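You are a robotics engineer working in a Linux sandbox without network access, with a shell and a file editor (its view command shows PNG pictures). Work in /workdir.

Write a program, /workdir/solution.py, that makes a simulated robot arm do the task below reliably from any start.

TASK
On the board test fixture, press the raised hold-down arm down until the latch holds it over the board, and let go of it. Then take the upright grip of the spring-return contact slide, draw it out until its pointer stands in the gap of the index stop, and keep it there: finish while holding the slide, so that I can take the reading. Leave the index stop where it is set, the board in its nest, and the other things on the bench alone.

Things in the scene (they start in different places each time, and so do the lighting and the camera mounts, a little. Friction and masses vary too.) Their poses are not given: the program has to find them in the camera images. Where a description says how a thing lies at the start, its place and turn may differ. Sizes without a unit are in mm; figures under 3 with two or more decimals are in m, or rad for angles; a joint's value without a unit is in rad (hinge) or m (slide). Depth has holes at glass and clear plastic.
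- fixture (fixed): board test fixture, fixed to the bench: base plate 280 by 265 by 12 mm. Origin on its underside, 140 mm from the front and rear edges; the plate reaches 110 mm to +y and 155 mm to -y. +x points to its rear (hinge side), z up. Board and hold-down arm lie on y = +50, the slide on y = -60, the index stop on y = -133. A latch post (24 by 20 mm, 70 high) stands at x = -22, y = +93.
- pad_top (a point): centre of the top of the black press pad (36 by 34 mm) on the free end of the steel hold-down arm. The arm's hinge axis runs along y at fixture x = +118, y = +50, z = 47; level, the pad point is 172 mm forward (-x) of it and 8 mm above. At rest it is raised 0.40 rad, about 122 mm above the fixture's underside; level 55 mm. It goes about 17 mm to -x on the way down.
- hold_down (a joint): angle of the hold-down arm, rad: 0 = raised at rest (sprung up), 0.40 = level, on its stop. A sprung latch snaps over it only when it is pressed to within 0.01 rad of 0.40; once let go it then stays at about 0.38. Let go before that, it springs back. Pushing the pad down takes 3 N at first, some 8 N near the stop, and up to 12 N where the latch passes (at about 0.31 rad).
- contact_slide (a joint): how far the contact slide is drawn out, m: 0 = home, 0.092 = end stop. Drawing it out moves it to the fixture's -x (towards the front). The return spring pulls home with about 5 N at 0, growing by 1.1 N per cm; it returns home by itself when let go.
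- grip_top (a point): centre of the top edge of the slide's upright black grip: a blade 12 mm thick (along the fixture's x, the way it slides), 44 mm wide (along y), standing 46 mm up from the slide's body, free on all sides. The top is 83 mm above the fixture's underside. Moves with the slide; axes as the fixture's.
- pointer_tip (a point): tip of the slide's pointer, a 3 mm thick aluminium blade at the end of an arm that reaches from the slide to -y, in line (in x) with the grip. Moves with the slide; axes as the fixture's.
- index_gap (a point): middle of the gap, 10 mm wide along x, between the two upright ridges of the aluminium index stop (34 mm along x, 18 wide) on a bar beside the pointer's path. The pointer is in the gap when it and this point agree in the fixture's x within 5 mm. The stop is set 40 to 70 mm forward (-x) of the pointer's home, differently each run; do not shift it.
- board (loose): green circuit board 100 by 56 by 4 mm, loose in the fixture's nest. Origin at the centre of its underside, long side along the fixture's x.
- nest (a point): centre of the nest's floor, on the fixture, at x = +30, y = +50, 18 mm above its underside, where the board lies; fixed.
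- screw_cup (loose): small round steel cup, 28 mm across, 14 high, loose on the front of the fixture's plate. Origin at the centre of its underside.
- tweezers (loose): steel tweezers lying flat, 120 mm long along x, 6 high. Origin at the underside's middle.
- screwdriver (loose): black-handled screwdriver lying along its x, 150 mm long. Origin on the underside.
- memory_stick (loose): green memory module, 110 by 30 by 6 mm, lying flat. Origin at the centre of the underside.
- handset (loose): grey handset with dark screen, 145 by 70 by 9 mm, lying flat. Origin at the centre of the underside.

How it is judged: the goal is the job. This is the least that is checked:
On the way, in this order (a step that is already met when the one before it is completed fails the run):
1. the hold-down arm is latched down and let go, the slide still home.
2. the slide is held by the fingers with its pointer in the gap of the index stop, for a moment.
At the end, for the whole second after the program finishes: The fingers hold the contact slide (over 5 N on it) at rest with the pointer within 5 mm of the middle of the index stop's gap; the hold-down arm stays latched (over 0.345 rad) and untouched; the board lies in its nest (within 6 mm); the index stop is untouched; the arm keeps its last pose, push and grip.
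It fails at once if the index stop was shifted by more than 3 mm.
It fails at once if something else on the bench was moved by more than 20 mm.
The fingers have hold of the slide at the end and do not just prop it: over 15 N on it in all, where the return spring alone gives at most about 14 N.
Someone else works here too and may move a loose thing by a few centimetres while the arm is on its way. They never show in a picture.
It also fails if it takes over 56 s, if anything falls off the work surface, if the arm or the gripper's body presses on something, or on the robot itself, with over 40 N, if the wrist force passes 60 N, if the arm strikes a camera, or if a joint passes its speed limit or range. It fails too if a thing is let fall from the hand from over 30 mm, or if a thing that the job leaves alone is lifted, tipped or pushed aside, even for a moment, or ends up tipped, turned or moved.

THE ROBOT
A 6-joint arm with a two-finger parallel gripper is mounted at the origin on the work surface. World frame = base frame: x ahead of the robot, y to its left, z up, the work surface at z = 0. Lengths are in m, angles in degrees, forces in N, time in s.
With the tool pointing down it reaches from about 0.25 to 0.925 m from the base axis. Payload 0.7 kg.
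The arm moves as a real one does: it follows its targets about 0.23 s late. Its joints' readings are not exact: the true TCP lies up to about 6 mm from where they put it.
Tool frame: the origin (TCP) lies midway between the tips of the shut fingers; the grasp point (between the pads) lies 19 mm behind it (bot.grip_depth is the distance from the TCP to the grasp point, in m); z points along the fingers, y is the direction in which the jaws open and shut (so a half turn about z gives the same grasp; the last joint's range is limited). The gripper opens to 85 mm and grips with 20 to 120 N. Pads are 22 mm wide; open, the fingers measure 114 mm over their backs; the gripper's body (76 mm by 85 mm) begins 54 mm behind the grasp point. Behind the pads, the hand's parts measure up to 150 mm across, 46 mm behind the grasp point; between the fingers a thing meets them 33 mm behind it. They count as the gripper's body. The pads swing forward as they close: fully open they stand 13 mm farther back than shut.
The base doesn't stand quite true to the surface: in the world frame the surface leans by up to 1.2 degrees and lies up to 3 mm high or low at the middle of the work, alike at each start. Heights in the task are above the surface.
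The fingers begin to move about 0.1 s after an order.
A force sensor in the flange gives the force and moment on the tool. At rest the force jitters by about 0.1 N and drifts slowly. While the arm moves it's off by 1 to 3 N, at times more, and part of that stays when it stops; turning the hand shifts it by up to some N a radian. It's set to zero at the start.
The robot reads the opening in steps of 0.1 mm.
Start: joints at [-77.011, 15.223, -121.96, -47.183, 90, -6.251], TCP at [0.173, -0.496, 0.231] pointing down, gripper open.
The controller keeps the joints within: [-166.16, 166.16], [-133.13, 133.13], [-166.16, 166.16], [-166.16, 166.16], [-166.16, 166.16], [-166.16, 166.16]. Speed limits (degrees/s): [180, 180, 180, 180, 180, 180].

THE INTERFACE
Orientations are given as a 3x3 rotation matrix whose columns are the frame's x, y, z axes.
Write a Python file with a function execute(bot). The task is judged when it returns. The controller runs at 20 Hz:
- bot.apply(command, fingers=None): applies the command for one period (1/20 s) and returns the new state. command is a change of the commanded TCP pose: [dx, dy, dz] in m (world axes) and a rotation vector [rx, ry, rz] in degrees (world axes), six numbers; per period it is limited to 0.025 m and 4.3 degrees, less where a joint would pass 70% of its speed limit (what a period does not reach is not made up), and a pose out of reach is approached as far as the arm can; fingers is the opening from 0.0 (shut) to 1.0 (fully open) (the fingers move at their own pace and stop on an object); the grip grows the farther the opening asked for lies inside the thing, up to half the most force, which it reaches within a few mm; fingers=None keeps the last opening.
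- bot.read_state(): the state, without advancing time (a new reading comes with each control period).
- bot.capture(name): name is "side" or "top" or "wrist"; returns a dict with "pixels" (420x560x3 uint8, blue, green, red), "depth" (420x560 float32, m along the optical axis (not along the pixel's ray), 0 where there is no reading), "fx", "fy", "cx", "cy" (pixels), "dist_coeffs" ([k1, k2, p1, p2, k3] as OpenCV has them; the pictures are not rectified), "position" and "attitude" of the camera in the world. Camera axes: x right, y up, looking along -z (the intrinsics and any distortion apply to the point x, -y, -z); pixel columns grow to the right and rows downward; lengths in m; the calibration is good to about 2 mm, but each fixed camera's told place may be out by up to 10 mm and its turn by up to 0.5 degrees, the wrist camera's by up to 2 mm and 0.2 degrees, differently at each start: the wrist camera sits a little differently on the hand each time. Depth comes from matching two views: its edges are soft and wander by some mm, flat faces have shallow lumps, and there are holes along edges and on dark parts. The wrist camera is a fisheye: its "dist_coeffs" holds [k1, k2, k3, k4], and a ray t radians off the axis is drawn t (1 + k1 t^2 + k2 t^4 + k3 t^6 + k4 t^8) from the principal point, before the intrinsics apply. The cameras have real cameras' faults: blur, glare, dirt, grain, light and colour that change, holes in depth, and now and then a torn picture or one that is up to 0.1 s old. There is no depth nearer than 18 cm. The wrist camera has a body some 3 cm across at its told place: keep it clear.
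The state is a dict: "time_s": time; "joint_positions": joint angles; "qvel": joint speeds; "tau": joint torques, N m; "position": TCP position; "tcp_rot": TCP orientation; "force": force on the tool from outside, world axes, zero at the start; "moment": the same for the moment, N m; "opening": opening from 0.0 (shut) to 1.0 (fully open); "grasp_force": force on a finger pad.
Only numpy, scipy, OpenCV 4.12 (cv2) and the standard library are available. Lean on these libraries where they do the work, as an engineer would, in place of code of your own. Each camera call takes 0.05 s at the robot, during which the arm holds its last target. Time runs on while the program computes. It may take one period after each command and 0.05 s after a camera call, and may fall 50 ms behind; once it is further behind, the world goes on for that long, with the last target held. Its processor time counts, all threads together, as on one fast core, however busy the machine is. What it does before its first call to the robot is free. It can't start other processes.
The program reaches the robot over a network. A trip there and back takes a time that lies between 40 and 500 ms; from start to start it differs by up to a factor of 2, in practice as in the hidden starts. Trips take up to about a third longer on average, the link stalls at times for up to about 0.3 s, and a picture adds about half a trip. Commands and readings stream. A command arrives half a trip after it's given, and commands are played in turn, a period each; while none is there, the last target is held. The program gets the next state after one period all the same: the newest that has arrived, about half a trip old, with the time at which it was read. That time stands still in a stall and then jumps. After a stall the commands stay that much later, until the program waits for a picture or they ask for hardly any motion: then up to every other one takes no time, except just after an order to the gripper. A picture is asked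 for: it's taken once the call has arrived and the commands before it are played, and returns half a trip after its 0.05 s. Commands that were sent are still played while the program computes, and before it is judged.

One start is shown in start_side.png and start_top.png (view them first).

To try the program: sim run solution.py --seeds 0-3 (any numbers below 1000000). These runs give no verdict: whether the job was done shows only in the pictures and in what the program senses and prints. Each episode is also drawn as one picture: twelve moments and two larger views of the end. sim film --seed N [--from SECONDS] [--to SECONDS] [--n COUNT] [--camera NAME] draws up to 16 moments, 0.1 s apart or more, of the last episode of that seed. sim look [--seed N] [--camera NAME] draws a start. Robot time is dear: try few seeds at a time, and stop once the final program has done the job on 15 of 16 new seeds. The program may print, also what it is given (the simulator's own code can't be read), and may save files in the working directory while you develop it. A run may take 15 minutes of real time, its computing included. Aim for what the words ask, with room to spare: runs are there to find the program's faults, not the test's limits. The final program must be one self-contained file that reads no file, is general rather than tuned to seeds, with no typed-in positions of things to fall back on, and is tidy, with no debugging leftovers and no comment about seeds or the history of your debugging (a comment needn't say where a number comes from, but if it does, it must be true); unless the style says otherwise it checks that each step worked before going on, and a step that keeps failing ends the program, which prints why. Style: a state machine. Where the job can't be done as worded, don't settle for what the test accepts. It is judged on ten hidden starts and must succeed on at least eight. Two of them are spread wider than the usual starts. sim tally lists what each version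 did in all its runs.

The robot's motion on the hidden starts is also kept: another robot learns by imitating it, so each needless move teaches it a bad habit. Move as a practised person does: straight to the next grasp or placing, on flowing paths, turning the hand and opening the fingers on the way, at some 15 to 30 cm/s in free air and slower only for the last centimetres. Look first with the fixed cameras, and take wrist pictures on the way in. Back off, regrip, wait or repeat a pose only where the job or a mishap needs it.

View /workdir/start_side.png

View /workdir/start_top.png

```bash
cd /workdir; ls -la; sim --help; sim run --help; sim look --help; nproc; python3 -c "import matplotlib; print('mpl')"
```

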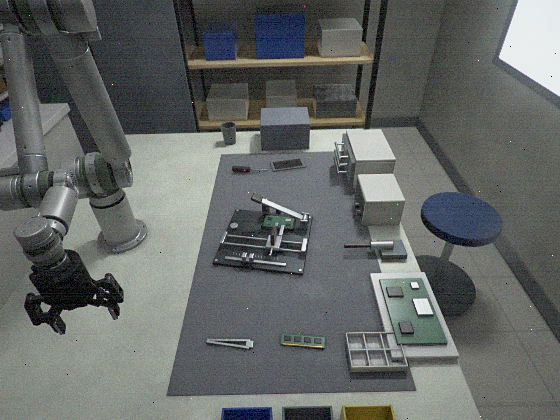

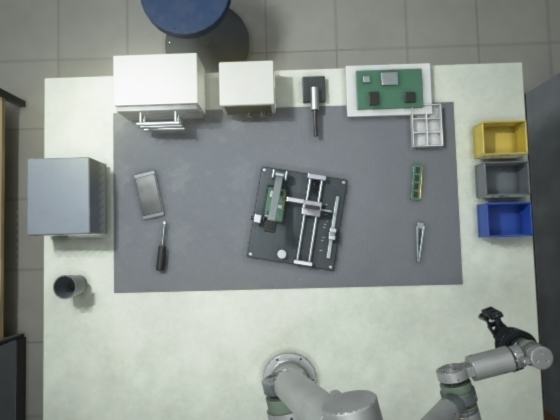

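```text
total 704
drwxr-xr-x  3 agent agent   4096 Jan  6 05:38 .
drwxr-xr-x 23 root  root    4096 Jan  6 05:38 ..
drwxr-xr-x  2 agent agent   4096 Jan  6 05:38 pics
-rw-r--r--  1 agent agent 482102 Jan  1  1970 start_side.png
-rw-r--r--  1 agent agent 223565 Jan  1  1970 start_top.png
usage: sim [-h] {run,look,film,tally} ...

positional arguments:
  {run,look,film,tally}

options:
  -h, --help            show this help message and exit
usage: sim run [-h] [--seeds SEEDS] [--film] program

positional arguments:
  program

options:
  -h, --help     show this help message and exit
  --seeds SEEDS
  --film
usage: sim look [-h] [--seed SEED] [--camera CAMERA]

options:
  -h, --help       show this help message and exit
  --seed SEED
  --camera CAMERA
4
Traceback (most recent call last):
  File "<string>", line 1, in <module>
    import matplotlib; print('mpl')
    ^^^^^^^^^^^^^^^^^
ModuleNotFoundError: No module named 'matplotlib'
```

```bash
cd /workdir; ls -la . pics; mkdir -p data; cat > cap.py <<'E'
import numpy as np, pickle, time
def execute(bot):
    d={n:[bot.capture(n) for _ in range(3)] for n in ("top","side","wrist")}
    d['state']=bot.read_state()
    print(d['state'], bot.grip_depth, [a for a in dir(bot) if a[0]!='_'])
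    for n in ("top","side","wrist"):
        print(n,{k:v for k,v in d[n][0].items() if k not in('pixels','depth')})
    pickle.dump(d,open('data/cap_%d.pkl'%int(abs(d['top'][0]['position'][0])*1e6),'wb'))
E
sim run cap.py --seeds 0-3; ls data pics
```

```text
.:
total 704
drwxr-xr-x  3 agent agent   4096 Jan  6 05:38 .
drwxr-xr-x 23 root  root    4096 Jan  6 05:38 ..
drwxr-xr-x  2 agent agent   4096 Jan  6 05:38 pics
-rw-r--r--  1 agent agent 482102 Jan  1  1970 start_side.png
-rw-r--r--  1 agent agent 223565 Jan  1  1970 start_top.png

pics:
total 8
drwxr-xr-x 2 agent agent 4096 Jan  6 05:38 .
drwxr-xr-x 3 agent agent 4096 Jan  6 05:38 ..
seed 0: ran (2.92 s)
  peaks (forces smoothed over 0.04 s; joint_speed as a share of its limit): {'wrist_N': 0.01, 'joint_speed': 0.0}
  printed:
    {'time_s': 1.5833, 'joint_positions': array([ -77.01109601,   15.25206855, -121.98699566,  -47.16225674,
             90.00007502,   -6.25068972]), 'qvel': array([-0.01375157, -0.00210534,  0.00833645, -0.03496877,  0.00053234,
            0.0045765 ]), 'tau': array([-1.74245183e-01, -1.63872588e+01,  9.31698399e+00, -2.54019137e+00,
           -2.41368343e-03,  1.92380087e-03]), 'position': array([ 0.17292321, -0.49536077,  0.23079166]), 'tcp_rot': array([[ 3.29518970e-01, -9.44148907e-01, -3.00027738e-04],
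           [-9.44148014e-01, -3.29519074e-01,  1.30653735e-03],
           [-1.33243067e-03, -1.47258249e-04, -9.99999101e-01]]), 'force': array([0.19012438, 0.12390484, 0.05652811]), 'moment': array([ 0.00222521, -0.01703587, -0.00317284]), 'grasp_force': 0.0, 'opening': 0.9998360655737705} 0.0187 ['PlanningError', 'apply', 'capture', 'grip_depth', 'read_state']
    top {'fx': 467.71375, 'fy': 467.71375, 'cx': 279.5, 'cy': 209.5, 'dist_coeffs': array([0., 0., 0., 0., 0.]), 'position': array([ 0.39623296, -0.03454911,  1.43229475]), 'attitude': array([[-0.01016642,  0.99526918, -0.09662252],
           [-0.99984828, -0.0114846 , -0.01309625],
           [-0.01414397,  0.09647472,  0.99523494]])}
    side {'fx': 360.9433333333333, 'fy': 360.9433333333333, 'cx': 279.5, 'cy': 209.5, 'dist_coeffs': array([-0.,  0.,  0.,  0.,  0.]), 'position': array([ 0.5309761 , -0.91712884,  0.79312766]), 'attitude': array([[ 0.99985544, -0.0155999 ,  0.00676336],
           [ 0.01486592,  0.60898805, -0.79304007],
           [ 0.00825254,  0.79302597,  0.60913193]])}
    wrist {'fx': 366.8875, 'fy': 366.625, 'cx': 279.5, 'cy': 209.5, 'dist_coeffs': array([-0.012,  0.   ,  0.   ,  0.   ]), 'position': array([ 0.19533735, -0.57506756,  0.37373162]), 'attitude': array([[-9.44394492e-01,  3.11592087e-01,  1.05021020e-01],
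           [-3.28814253e-01, -8.94462133e-01, -3.03015971e-01],
           [-4.80053293e-04, -3.20699023e-01,  9.47181032e-01]])}
seed 1: ran (3.42 s)
  peaks (forces smoothed over 0.04 s; joint_speed as a share of its limit): {'wrist_N': 0.01, 'joint_speed': 0.0}
  printed:
    {'time_s': 2.0583, 'joint_positions': array([ -77.01110111,   15.25152491, -121.98687968,  -47.16258214,
             90.00023694,   -6.25044133]), 'qvel': array([-0.03453792, -0.040023  ,  0.01226049,  0.05053468, -0.00325236,
           -0.03730367]), 'tau': array([-1.69049260e-01, -1.63800990e+01,  9.30119648e+00, -2.52297518e+00,
           -1.19682234e-03, -1.80596554e-02]), 'position': array([ 0.1729243 , -0.49536299,  0.23079837]), 'tcp_rot': array([[ 3.29514798e-01, -9.44150365e-01, -2.93409763e-04],
           [-9.44149495e-01, -3.29514895e-01,  1.29042072e-03],
           [-1.31503408e-03, -1.48190044e-04, -9.99999124e-01]]), 'force': array([-0.06628414, -0.01899285, -0.01978583]), 'moment': array([-0.00494143, -0.00355046,  0.01921962]), 'grasp_force': 0.0, 'opening': 0.9998360655737705} 0.0187 ['PlanningError', 'apply', 'capture', 'grip_depth', 'read_state']
    top {'fx': 467.71375, 'fy': 467.71375, 'cx': 279.5, 'cy': 209.5, 'dist_coeffs': array([0., 0., 0., 0., 0.]), 'position': array([ 0.37371473, -0.02274048,  1.45027896]), 'attitude': array([[-0.01991161,  0.99427259, -0.10500255],
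           [-0.99957275, -0.0220446 , -0.01919231],
           [-0.02139712,  0.10457554,  0.99428674]])}
    side {'fx': 360.9433333333333, 'fy': 360.9433333333333, 'cx': 279.5, 'cy': 209.5, 'dist_coeffs': array([-0.,  0.,  0.,  0.,  0.]), 'position': array([ 0.53059992, -0.90344484,  0.80823615]), 'attitude': array([[ 0.99976513,  0.02089986,  0.00573437],
           [-0.00848269,  0.62085381, -0.78388047],
           [-0.0199432 ,  0.78364772,  0.62088527]])}
    wrist {'fx': 366.8875, 'fy': 366.625, 'cx': 279.5, 'cy': 209.5, 'dist_coeffs': array([-0.012,  0.   ,  0.   ,  0.   ]), 'position': array([ 0.1953364 , -0.57506779,  0.37373204]), 'attitude': array([[-9.44394492e-01,  3.11592061e-01,  1.05021096e-01],
           [-3.28814253e-01, -8.94462027e-01, -3.03016286e-01],
           [-4.80086370e-04, -3.20699345e-01,  9.47180922e-01]])}
seed 2: ran (2.92 s)
  peaks (forces smoothed over 0.04 s; joint_speed as a share of its limit): {'wrist_N': 0.01, 'joint_speed': 0.0}
  printed:
    {'time_s': 1.5667, 'joint_positions': array([ -77.01101797,   15.25153186, -121.98687502,  -47.16239416,
             89.99997455,   -6.25043881]), 'qvel': array([-0.00754793, -0.00306123, -0.00329735, -0.01189047,  0.02881346,
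           -0.03252456]), 'tau': array([-1.79081104e-01, -1.63763347e+01,  9.33344604e+00, -2.53163942e+00,
           -5.84449261e-03,  1.42711270e-02]), 'position': array([ 0.17292391, -0.4953623 ,  0.23079779]), 'tcp_rot': array([[ 3.29516125e-01, -9.44149900e-01, -2.98620480e-04],
           [-9.44149026e-01, -3.29516229e-01,  1.29262686e-03],
           [-1.31883381e-03, -1.43999158e-04, -9.99999120e-01]]), 'force': array([-0.00529149,  0.10301205, -0.00863375]), 'moment': array([ 0.00146036, -0.00391927,  0.00778344]), 'grasp_force': 0.0, 'opening': 0.9998360655737705} 0.0187 ['PlanningError', 'apply', 'capture', 'grip_depth', 'read_state']
    top {'fx': 467.71375, 'fy': 467.71375, 'cx': 279.5, 'cy': 209.5, 'dist_coeffs': array([0., 0., 0., 0., 0.]), 'position': array([ 0.38861469, -0.00784957,  1.46034005]), 'attitude': array([[ 0.01387458,  0.99454047, -0.10342512],
           [-0.999884  ,  0.01444982,  0.00481466],
           [ 0.00628284,  0.10334632,  0.99462559]])}
    side {'fx': 360.9433333333333, 'fy': 360.9433333333333, 'cx': 279.5, 'cy': 209.5, 'dist_coeffs': array([-0.,  0.,  0.,  0.,  0.]), 'position': array([ 0.52789827, -0.89739309,  0.83078565]), 'attitude': array([[ 0.9998438 , -0.01474061, -0.00975129],
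           [ 0.00192687,  0.63935275, -0.76891115],
           [ 0.01756874,  0.76877225,  0.63928128]])}
    wrist {'fx': 366.8875, 'fy': 366.625, 'cx': 279.5, 'cy': 209.5, 'dist_coeffs': array([-0.012,  0.   ,  0.   ,  0.   ]), 'position': array([ 0.1953364 , -0.57506776,  0.37373223]), 'attitude': array([[-9.44394413e-01,  3.11592272e-01,  1.05021183e-01],
           [-3.28814481e-01, -8.94462058e-01, -3.03015947e-01],
           [-4.79964403e-04, -3.20699053e-01,  9.47181021e-01]])}
seed 3: ran (3.43 s)
  peaks (forces smoothed over 0.04 s; joint_speed as a share of its limit): {'wrist_N': 0.02, 'joint_speed': 0.0}
  printed:
    {'time_s': 2.0667, 'joint_positions': array([ -77.01080783,   15.25170641, -121.98690509,  -47.16190704,
             90.00021741,   -6.25128887]), 'qvel': array([ 0.00292363, -0.00374837, -0.03896814, -0.02218739,  0.01702817,
            0.02480453]), 'tau': array([-1.84216888e-01, -1.63832655e+01,  9.31668738e+00, -2.52434037e+00,
            4.58128686e-03, -3.07250803e-03]), 'position': array([ 0.17292613, -0.49535936,  0.23079457]), 'tcp_rot': array([[ 3.29533592e-01, -9.44143804e-01, -2.97208690e-04],
           [-9.44142914e-01, -3.29533692e-01,  1.30534273e-03],
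           [-1.33037152e-03, -1.49546799e-04, -9.99999104e-01]]), 'force': array([-0.23452633, -0.0378912 , -0.01548039]), 'moment': array([ 0.00509964,  0.00151428, -0.00436878]), 'grasp_force': 0.0, 'opening': 0.9998360655737705} 0.0187 ['PlanningError', 'apply', 'capture', 'grip_depth', 'read_state']
    top {'fx': 467.71375, 'fy': 467.71375, 'cx': 279.5, 'cy': 209.5, 'dist_coeffs': array([0., 0., 0., 0., 0.]), 'position': array([ 0.4011791 , -0.02439824,  1.46019946]), 'attitude': array([[ 0.02357236,  0.99688388, -0.0752787 ],
           [-0.99953264,  0.02203496, -0.02118856],
           [-0.01946377,  0.07574298,  0.99693739]])}
    side {'fx': 360.9433333333333, 'fy': 360.9433333333333, 'cx': 279.5, 'cy': 209.5, 'dist_coeffs': array([-0.,  0.,  0.,  0.,  0.]), 'position': array([ 0.51042322, -0.88948211,  0.79605786]), 'attitude': array([[ 0.99990263, -0.01342239, -0.00381686],
           [ 0.00533787,  0.62061543, -0.78409693],
           [ 0.01289325,  0.78400021,  0.62062664]])}
    wrist {'fx': 366.8875, 'fy': 366.625, 'cx': 279.5, 'cy': 209.5, 'dist_coeffs': array([-0.012,  0.   ,  0.   ,  0.   ]), 'position': array([ 0.19533705, -0.57506732,  0.37373193]), 'attitude': array([[-9.44394492e-01,  3.11592061e-01,  1.05021096e-01],
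           [-3.28814253e-01, -8.94462027e-01, -3.03016286e-01],
           [-4.80086370e-04, -3.20699345e-01,  9.47180922e-01]])}
4 run
data:
cap_373714.pkl
cap_388614.pkl
cap_396232.pkl
cap_401179.pkl

pics:
```

```bash
cd /workdir; cat > v.py <<'E'
import numpy as np,pickle,glob,cv2
def cloud(c):
    v,u=np.mgrid[:420,:560]; z=c['depth']
    p=np.stack([(u-c['cx'])/c['fx']*z,-(v-c['cy'])/c['fy']*z,-z],-1)
    return p@c['attitude'].T+c['position']
rows=[]
for f in sorted(glob.glob('data/cap_*')):
    d=pickle.load(open(f,'rb')); r=[]
    for n,(x,y) in (('top',(200,130)),('side',(180,160))):
        c=d[n][0]; P=cloud(c)
        h=cv2.applyColorMap(np.clip((P[...,2]+.02)/.15*255,0,255).astype('u1'),cv2.COLORMAP_TURBO); h[c['depth']==0]=0
        for im in (c['pixels'],h): r.append(cv2.resize(im[y:y+160,x:x+180],None,fx=2.6,fy=2.6,interpolation=cv2.INTER_CUBIC))
    rows.append(np.hstack(r))
cv2.imwrite('o.png',np.vstack(rows))
E
python3 v.py
```

View /workdir/o.png

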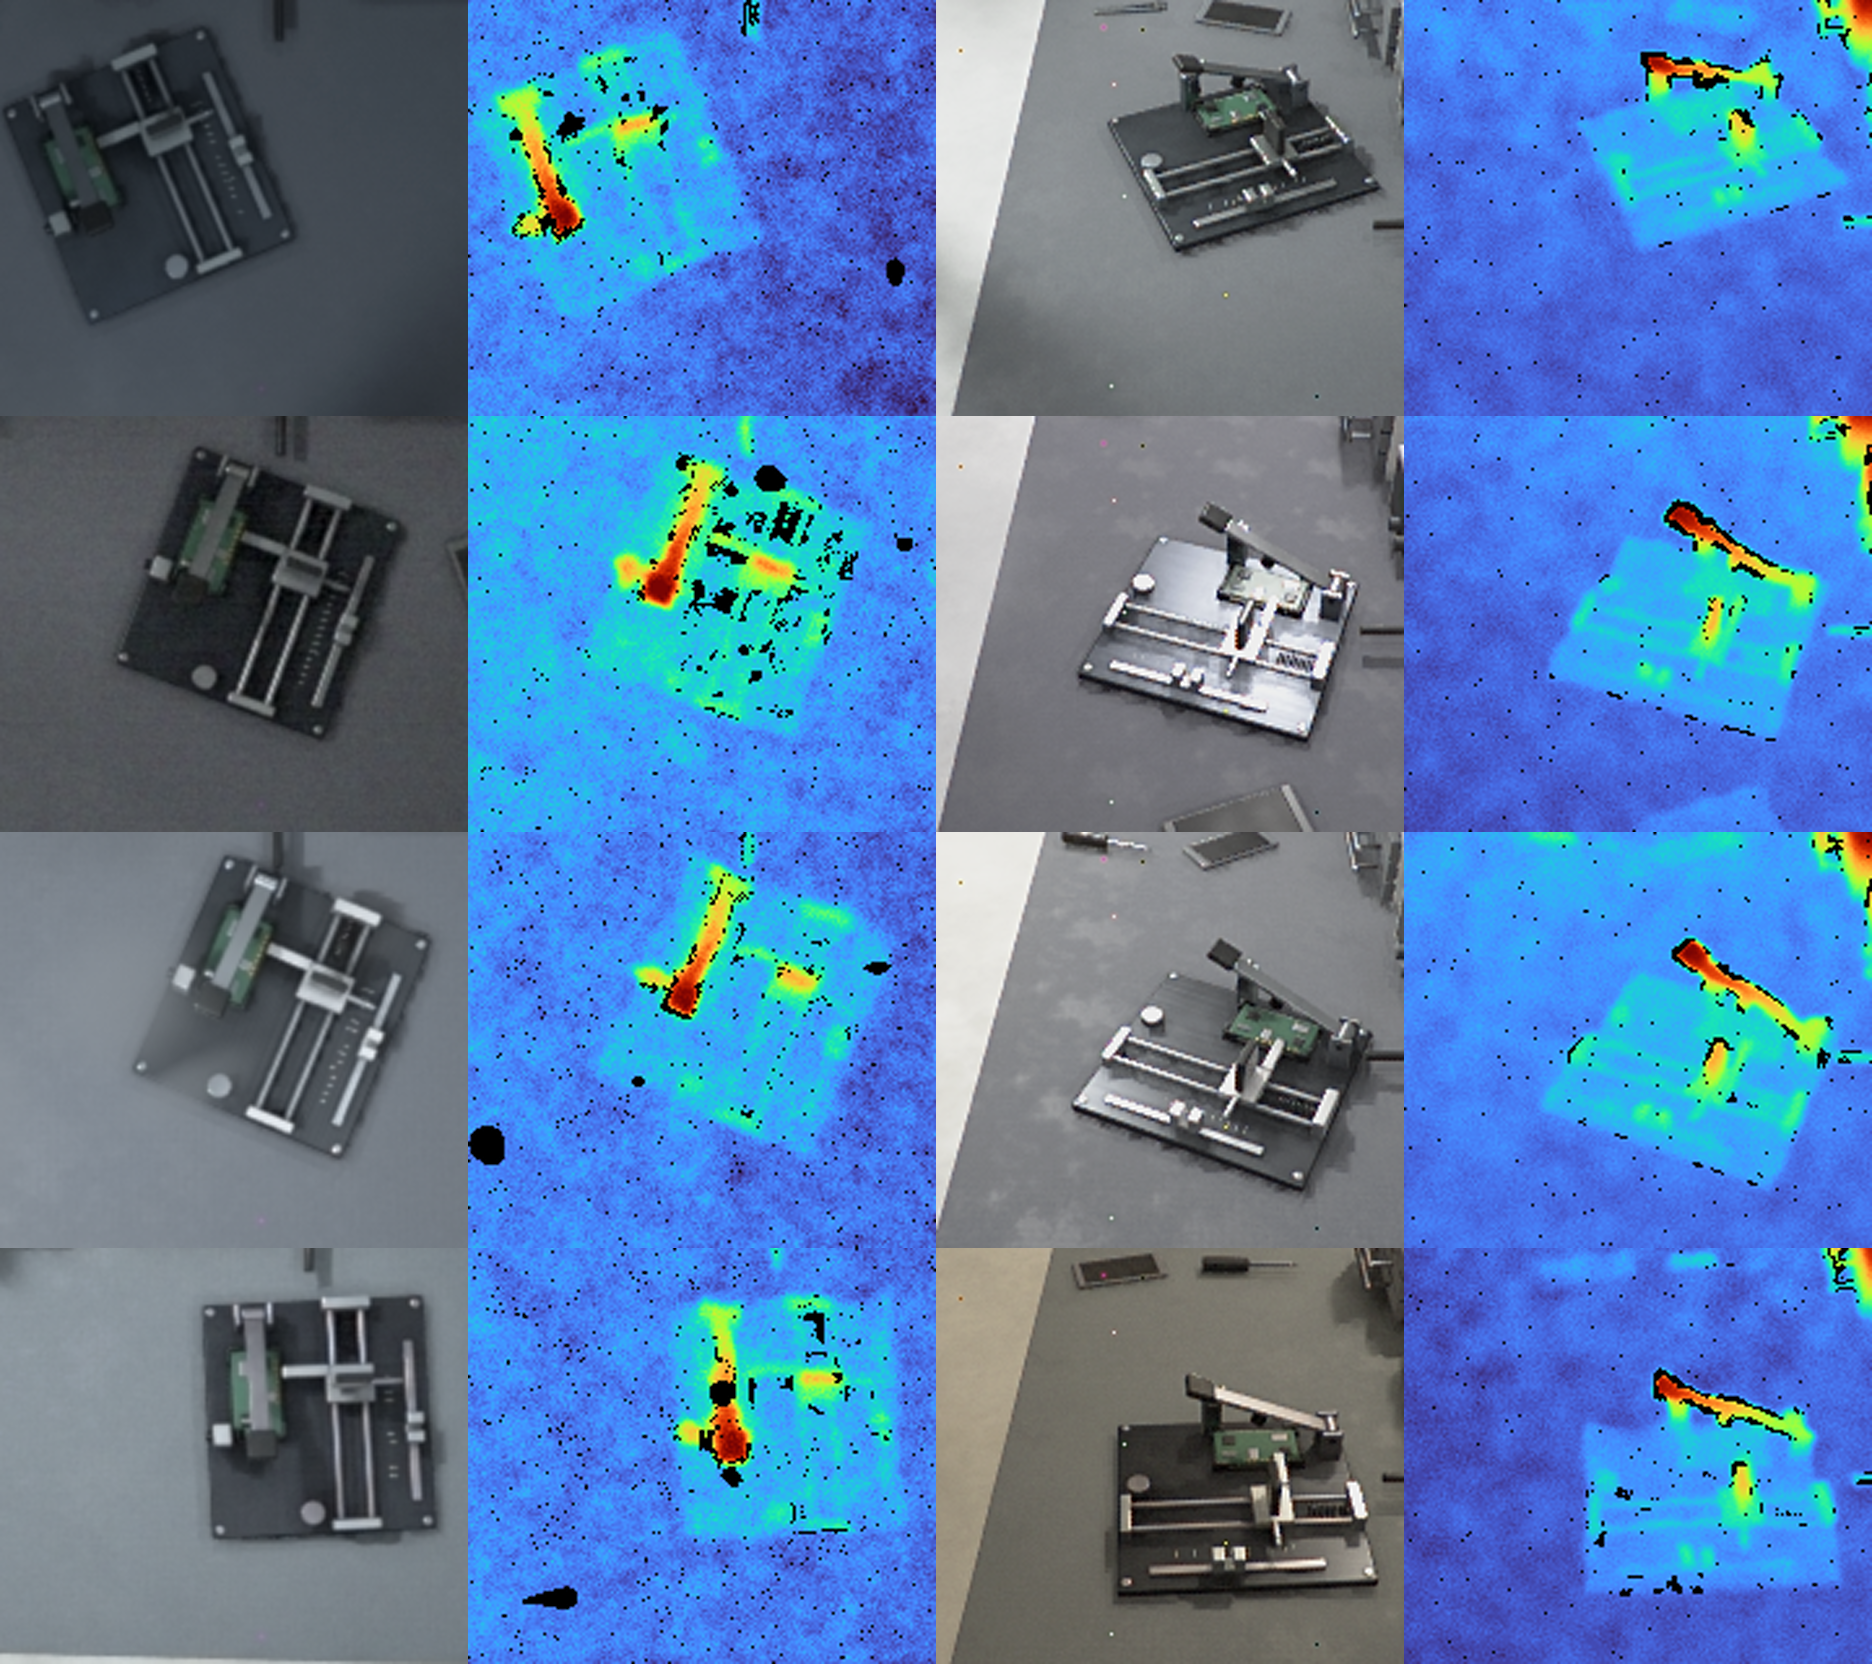

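```bash
cd /workdir; cat > cap2.py <<'E'
import numpy as np, pickle, cv2
from scipy.spatial.transform import Rotation as Rot
def cloud(c):
    v,u=np.mgrid[:420,:560]; z=c['depth']
    p=np.stack([(u-c['cx'])/c['fx']*z,-(v-c['cy'])/c['fy']*z,-z],-1)
    return (p@c['attitude'].T+c['position'])[z>0]
def model(x,y):
    h=np.zeros_like(x)
    h[(abs(x)<.14)&(y<.11)&(y>-.155)]=.012
    h[(abs(x-.03)<.05)&(abs(y-.05)<.028)]=.022
    h[(abs(x+.022)<.012)&(abs(y-.093)<.01)]=.07
    h[(abs(x-.04)<.006)&(abs(y+.06)<.022)]=.083
    m=(x<.125)&(x>-.054)&(abs(y-.05)<.014); h[m]=(.055+(.118-x)*.43)[m]
    return h
def coarse(cs):
    g=.005; lo=np.array([.15,-.5]); n=(160,200)
    S=np.zeros(n);N=np.zeros(n)
    for c in cs:
        P=cloud(c); ij=((P[:,:2]-lo)/g).round().astype(int); ok=((ij>=0)&(ij<n)).all(1)&(P[:,2]>-.05);P=P[ok];ij=ij[ok]
        A=np.c_[P[:,:2],np.ones(len(P))]; k=np.array([0,0,np.median(P[:,2])])
        for t in (.02,.01,.006,.005):
            m=abs(P[:,2]-A@k)<t; k=np.linalg.lstsq(A[m],P[m,2],rcond=None)[0]
        print(k)
        H=np.full(n,-1.);np.maximum.at(H,tuple(ij.T),P[:,2]-A@k);S+=H*(H>-1);N+=H>-1
    H=(cv2.GaussianBlur(S,None,1)/(cv2.GaussianBlur(N,None,1)+1e-6)).astype('f4')
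    X,Y=np.mgrid[-36:37,-36:37]*g;best=[]
    for a in np.radians(np.arange(-180,180,3)):
        T=cv2.GaussianBlur(model(X*np.cos(a)+Y*np.sin(a),-X*np.sin(a)+Y*np.cos(a)).astype('f4'),None,1)
        r=cv2.matchTemplate(H,T,cv2.TM_CCOEFF_NORMED);_,s,_,l=cv2.minMaxLoc(r)
        best.append((s,a,*(lo+(np.array(l[::-1])+36)*g)))
    return max(best)
def execute(bot):
    d={n:bot.capture(n) for n in ("top","side")}
    s,a,x,y=coarse(d.values());print(s,a,x,y);d['pose']=(x,y,a)
    F=Rot.from_euler('z',a).as_matrix();o=np.array([x,y,0]);R=F@np.array([[0,-1,0],[-1,0,0],[0,0,-1.]])
    st=bot.read_state();p=st['position'].copy();Q=st['tcp_rot'];d['w']=[]
    for t in [(-.04,-.05,.2),(-.04,.05,.17),(.04,-.06,.17),(.04,-.06,.115),(-.02,-.06,.115),(-.07,-.12,.115)]:
        t=o+F@t;n=int(np.linalg.norm(t-p)/.01)+10;rv=Rot.from_matrix(R@Q.T).as_rotvec(degrees=True)
        for w in np.diff(.5-.5*np.cos(np.linspace(0,np.pi,n+1))): bot.apply(np.r_[(t-p)*w,rv*w],.5)
        p=t;Q=R
        for i in range(12): st=bot.apply(np.zeros(6))
        print(st['position']-p,st['force'])
        d['w'].append(bot.capture('wrist'))
    pickle.dump(d,open('data/w_%d.pkl'%int(abs(d['top']['position'][0])*1e6),'wb'))
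if __name__=='__main__':
    import glob,time
    for f in sorted(glob.glob('data/cap_*')):
        d=pickle.load(open(f,'rb'));t=time.process_time();print(coarse([d['top'][0],d['side'][0]]),time.process_time()-t)
E
python3 cap2.py
```

```text
[ 0.00726314  0.02332665 -0.00176086]
[ 0.0042462   0.01419758 -0.00092501]
(0.8672013878822327, np.float64(0.3665191429188092), np.float64(0.5650000000000001), np.float64(0.09499999999999997)) 0.27914934199999997
[0.01254165 0.01530793 0.00527179]
[ 0.01502641  0.01771449 -0.00546166]
(0.9171971678733826, np.float64(-0.3665191429188092), np.float64(0.585), np.float64(-0.04999999999999999)) 0.2280864680000001
[0.00746893 0.01569425 0.00111424]
[0.00101917 0.01868222 0.00584796]
(0.9148377180099487, np.float64(-0.4188790204786391), np.float64(0.58), np.float64(-0.08499999999999996)) 0.23246775099999994
[0.00767186 0.00858161 0.00045425]
[ 0.0094643   0.00731858 -0.00797226]
(0.8966268301010132, np.float64(0.05235987755982989), np.float64(0.56), np.float64(-0.09499999999999997)) 0.22359046800000004
```

```bash
cd /workdir; sim run cap2.py --seeds 2-5; cat > v2.py <<'E'
import numpy as np,pickle,glob,cv2
rows=[]
for f in sorted(glob.glob('data/w_*')):
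    d=pickle.load(open(f,'rb')); rows.append(np.hstack([d['w'][i]['pixels'] for i in (0,2,3)]))
cv2.imwrite('o.png',np.vstack(rows))
E
python3 v2.py
```

View /workdir/o.png

```text
seed 2: ran (14.36 s, 0.1 s of it while the program computed)
  peaks (forces smoothed over 0.04 s; joint_speed as a share of its limit): {'wrist_N': 0.6, 'joint_speed': 0.29}
  printed:
    [0.01254165 0.01530793 0.00527179]
    [ 0.01485665  0.01798984 -0.00525042]
    0.9177457094192505 -0.3665191429188092 0.585 -0.04999999999999999
    [-0.00011603 -0.00049113  0.00055854] [-1.04883988 -1.23779782  0.46665815]
    [ 3.11003217e-05 -7.20115252e-04  6.87980223e-04] [-1.0535308  -1.3133729   0.28972624]
    [4.93431529e-05 1.38957418e-04 5.70443938e-04] [-0.84014823 -0.93579199 -0.32837024]
    [ 0.00018792 -0.00037496  0.00093253] [-1.19604232 -1.15655906  0.31220565]
    [ 0.00023136 -0.00044951  0.00043371] [-0.49267779 -1.48416656  0.00856736]
    [ 0.00028226 -0.00011172  0.00047717] [-0.81123803 -1.14304445  0.06993874]
seed 3: ran (14.49 s, 0.12 s of it while the program computed)
  peaks (forces smoothed over 0.04 s; joint_speed as a share of its limit): {'wrist_N': 0.68, 'joint_speed': 0.21}
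  printed:
    [0.00767186 0.00858161 0.00045425]
    [ 0.00946015  0.00703471 -0.00799322]
    0.8955448865890503 0.10471975511965978 0.56 -0.09999999999999998
    [-0.00016844 -0.00054482  0.00056245] [-0.33807931 -0.29914313 -0.39420133]
    [ 0.00012585 -0.00077647  0.00065004] [ 0.48789807 -0.80052188 -0.37707767]
    [-1.48739275e-04  7.00706286e-05  5.83613033e-04] [-0.14906729 -0.18469717 -0.54295097]
    [ 0.00019224 -0.00038854  0.00101895] [-0.02040986 -0.69239568  0.01758345]
    [ 0.00060078 -0.00024265  0.00041275] [ 0.68294366 -0.25209936 -0.7202771 ]
    [2.88635780e-04 6.48691531e-05 5.03050030e-04] [ 0.0673074  -0.33810333 -0.63015647]
seed 4: ran (14.67 s, 0.09 s of it while the program computed)
  peaks (forces smoothed over 0.04 s; joint_speed as a share of its limit): {'wrist_N': 0.63, 'joint_speed': 0.29}
  printed:
    [ 0.00640548  0.01446686 -0.0054531 ]
    [0.00429679 0.02066134 0.00160654]
    0.9131296277046204 -0.3665191429188092 0.58 -0.06
    [-0.00020669 -0.00053055  0.00057432] [-0.46380582  2.28712945  0.19391162]
    [-1.02557003e-05 -7.98011594e-04  7.16514085e-04] [-0.25653269  2.40018433 -0.16817959]
    [3.98177772e-05 1.91026610e-04 5.70654820e-04] [-0.25249859  3.21263043 -0.19664463]
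    [ 0.00020852 -0.00033481  0.00099354] [-0.24036266  2.44890741  0.62833052]
    [ 0.00024124 -0.0006031   0.00043001] [-0.41319541  2.3738164  -0.09453443]
    [ 3.79418769e-04 -9.12635207e-05  4.86830078e-04] [-0.07382271  2.60869508  0.05123204]
seed 5: ran (14.47 s, 0.07 s of it while the program computed)
  peaks (forces smoothed over 0.04 s; joint_speed as a share of its limit): {'wrist_N': 0.62, 'joint_speed': 0.27}
  printed:
    [ 0.00767753  0.01529089 -0.00162706]
    [0.00888089 0.02010838 0.00712203]
    0.9128834009170532 -0.15707963267948966 0.51 0.020000000000000018
    [-0.00011584 -0.00051024  0.00054155] [ 1.47723724 -0.46972891  0.24940221]
    [ 5.88010227e-05 -7.11927467e-04  6.47968035e-04] [ 1.74192649 -0.27723318  0.1269209 ]
    [-3.16689893e-05  1.12118753e-04  5.65261262e-04] [1.58853742 0.21667918 0.02474329]
    [ 0.00024843 -0.00032147  0.00096311] [ 1.56942875 -0.24674001  0.76406611]
    [ 0.000318   -0.00035415  0.00043477] [ 2.1173934  -0.2777469  -0.16670052]
    [ 2.82779351e-04 -6.21707846e-05  4.97763046e-04] [1.45995915 0.15804857 0.27092561]
seed 2 drawn, picture: /workdir/pics/film_8_2.png
seed 3 drawn, picture: /workdir/pics/film_8_3.png
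seed 4 drawn, picture: /workdir/pics/film_8_4.png
seed 5 drawn, picture: /workdir/pics/film_8_5.png
4 run
```

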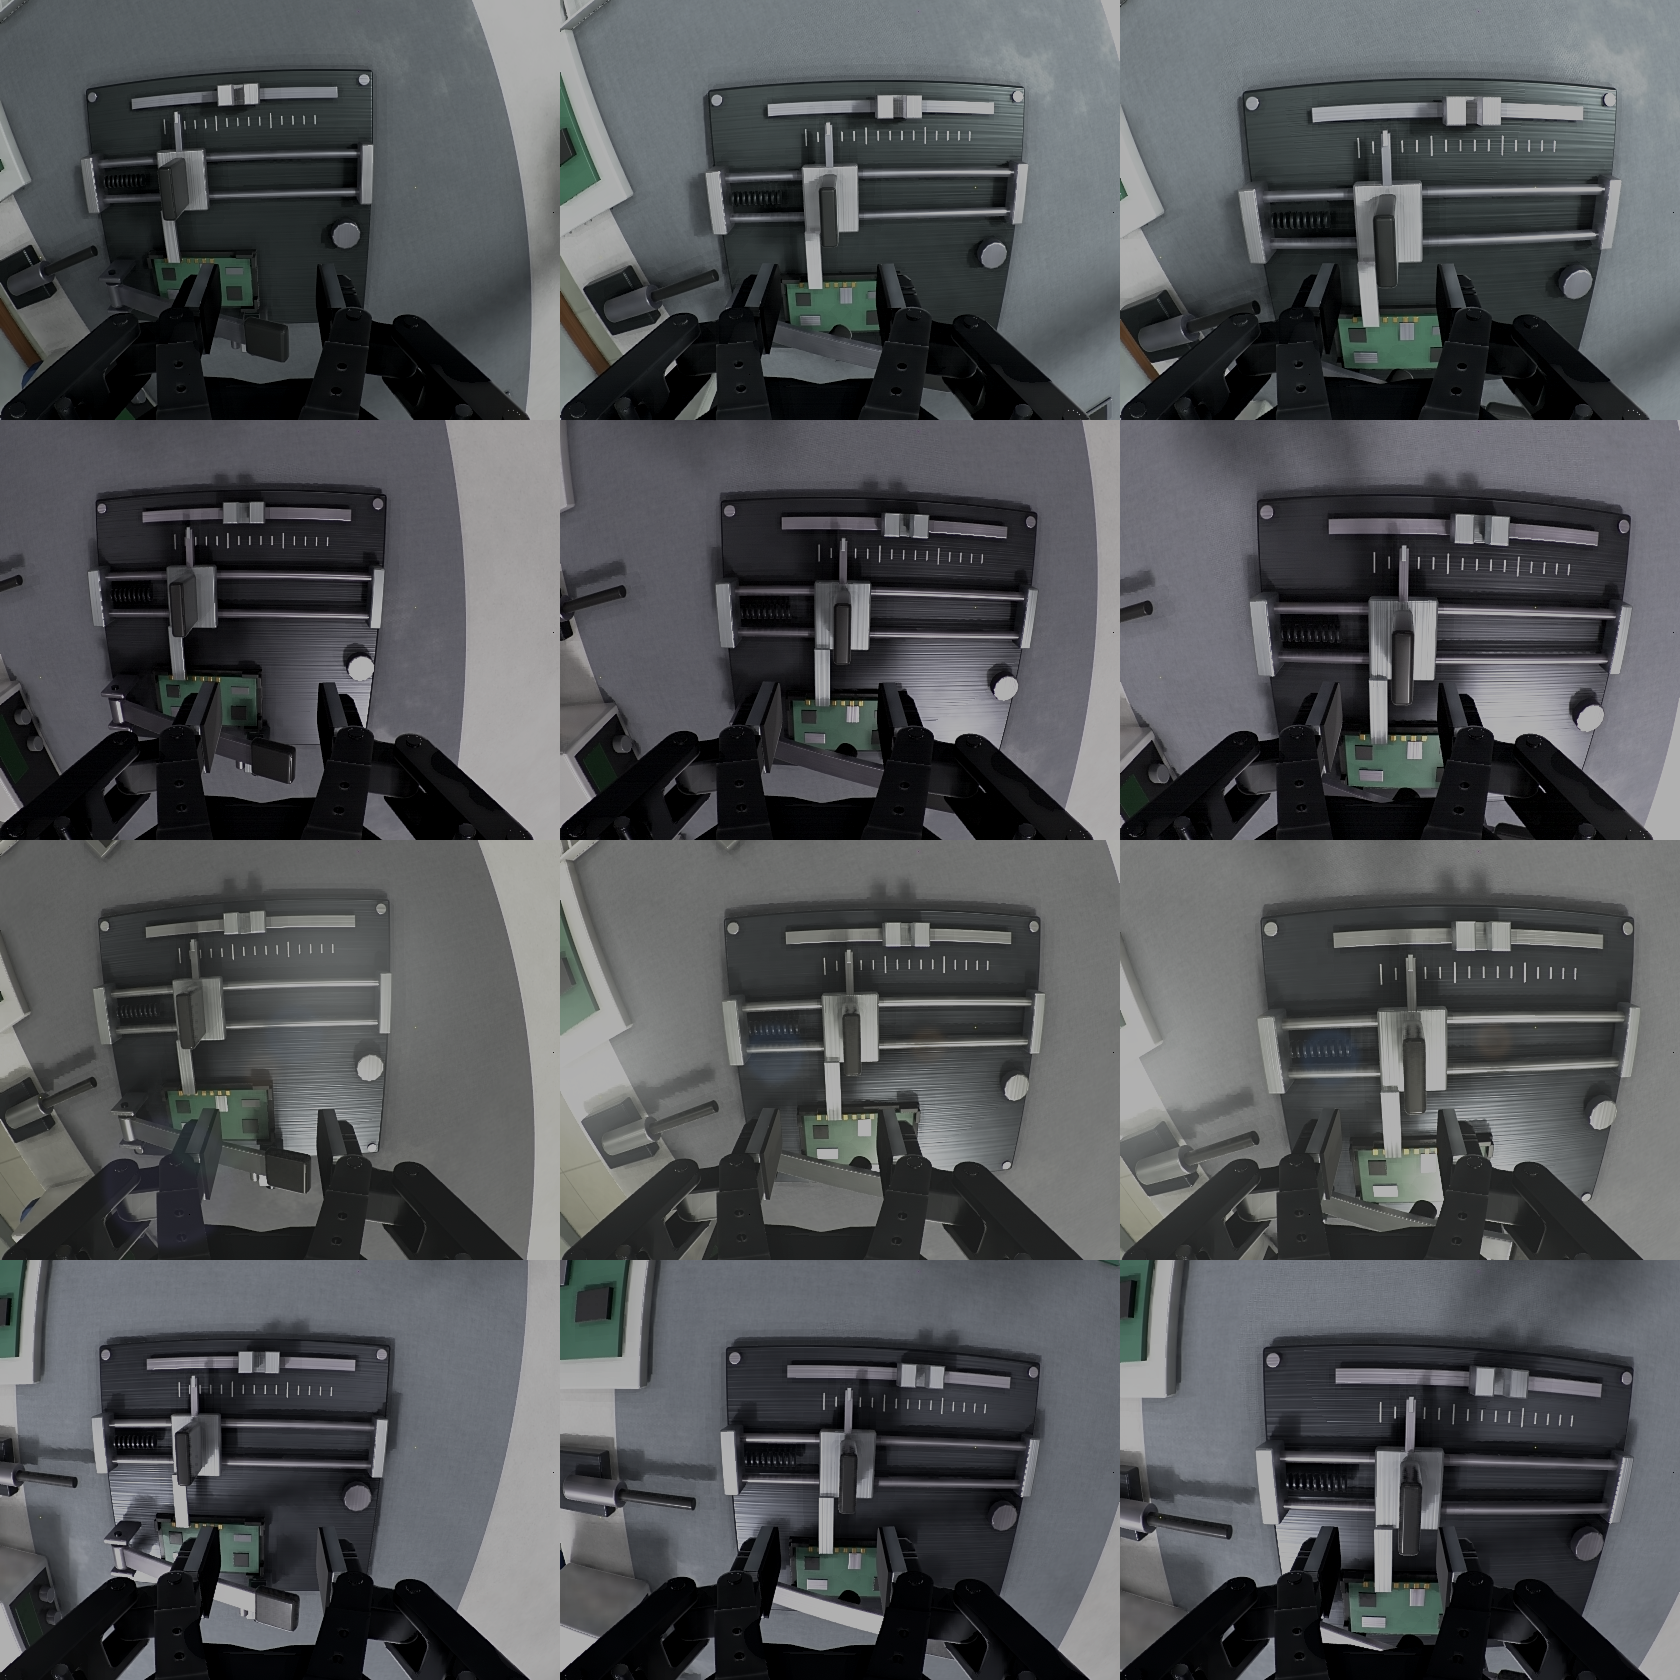

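```bash
cd /workdir; cat > v3.py <<'E'
import numpy as np,pickle,glob,cv2
f=sorted(glob.glob('data/w_*'));print(f)
d=pickle.load(open(f[0],'rb'))
cv2.imwrite('o.png',np.vstack([cv2.resize(d['w'][i]['pixels'][y:y+240,40:520],None,fx=3.5,fy=3.5,interpolation=cv2.INTER_CUBIC) for i,y in ((3,60),(5,130))]))
E
python3 v3.py
```

View /workdir/o.png

```text
['data/w_375585.pkl', 'data/w_385779.pkl', 'data/w_388614.pkl', 'data/w_401179.pkl']
```

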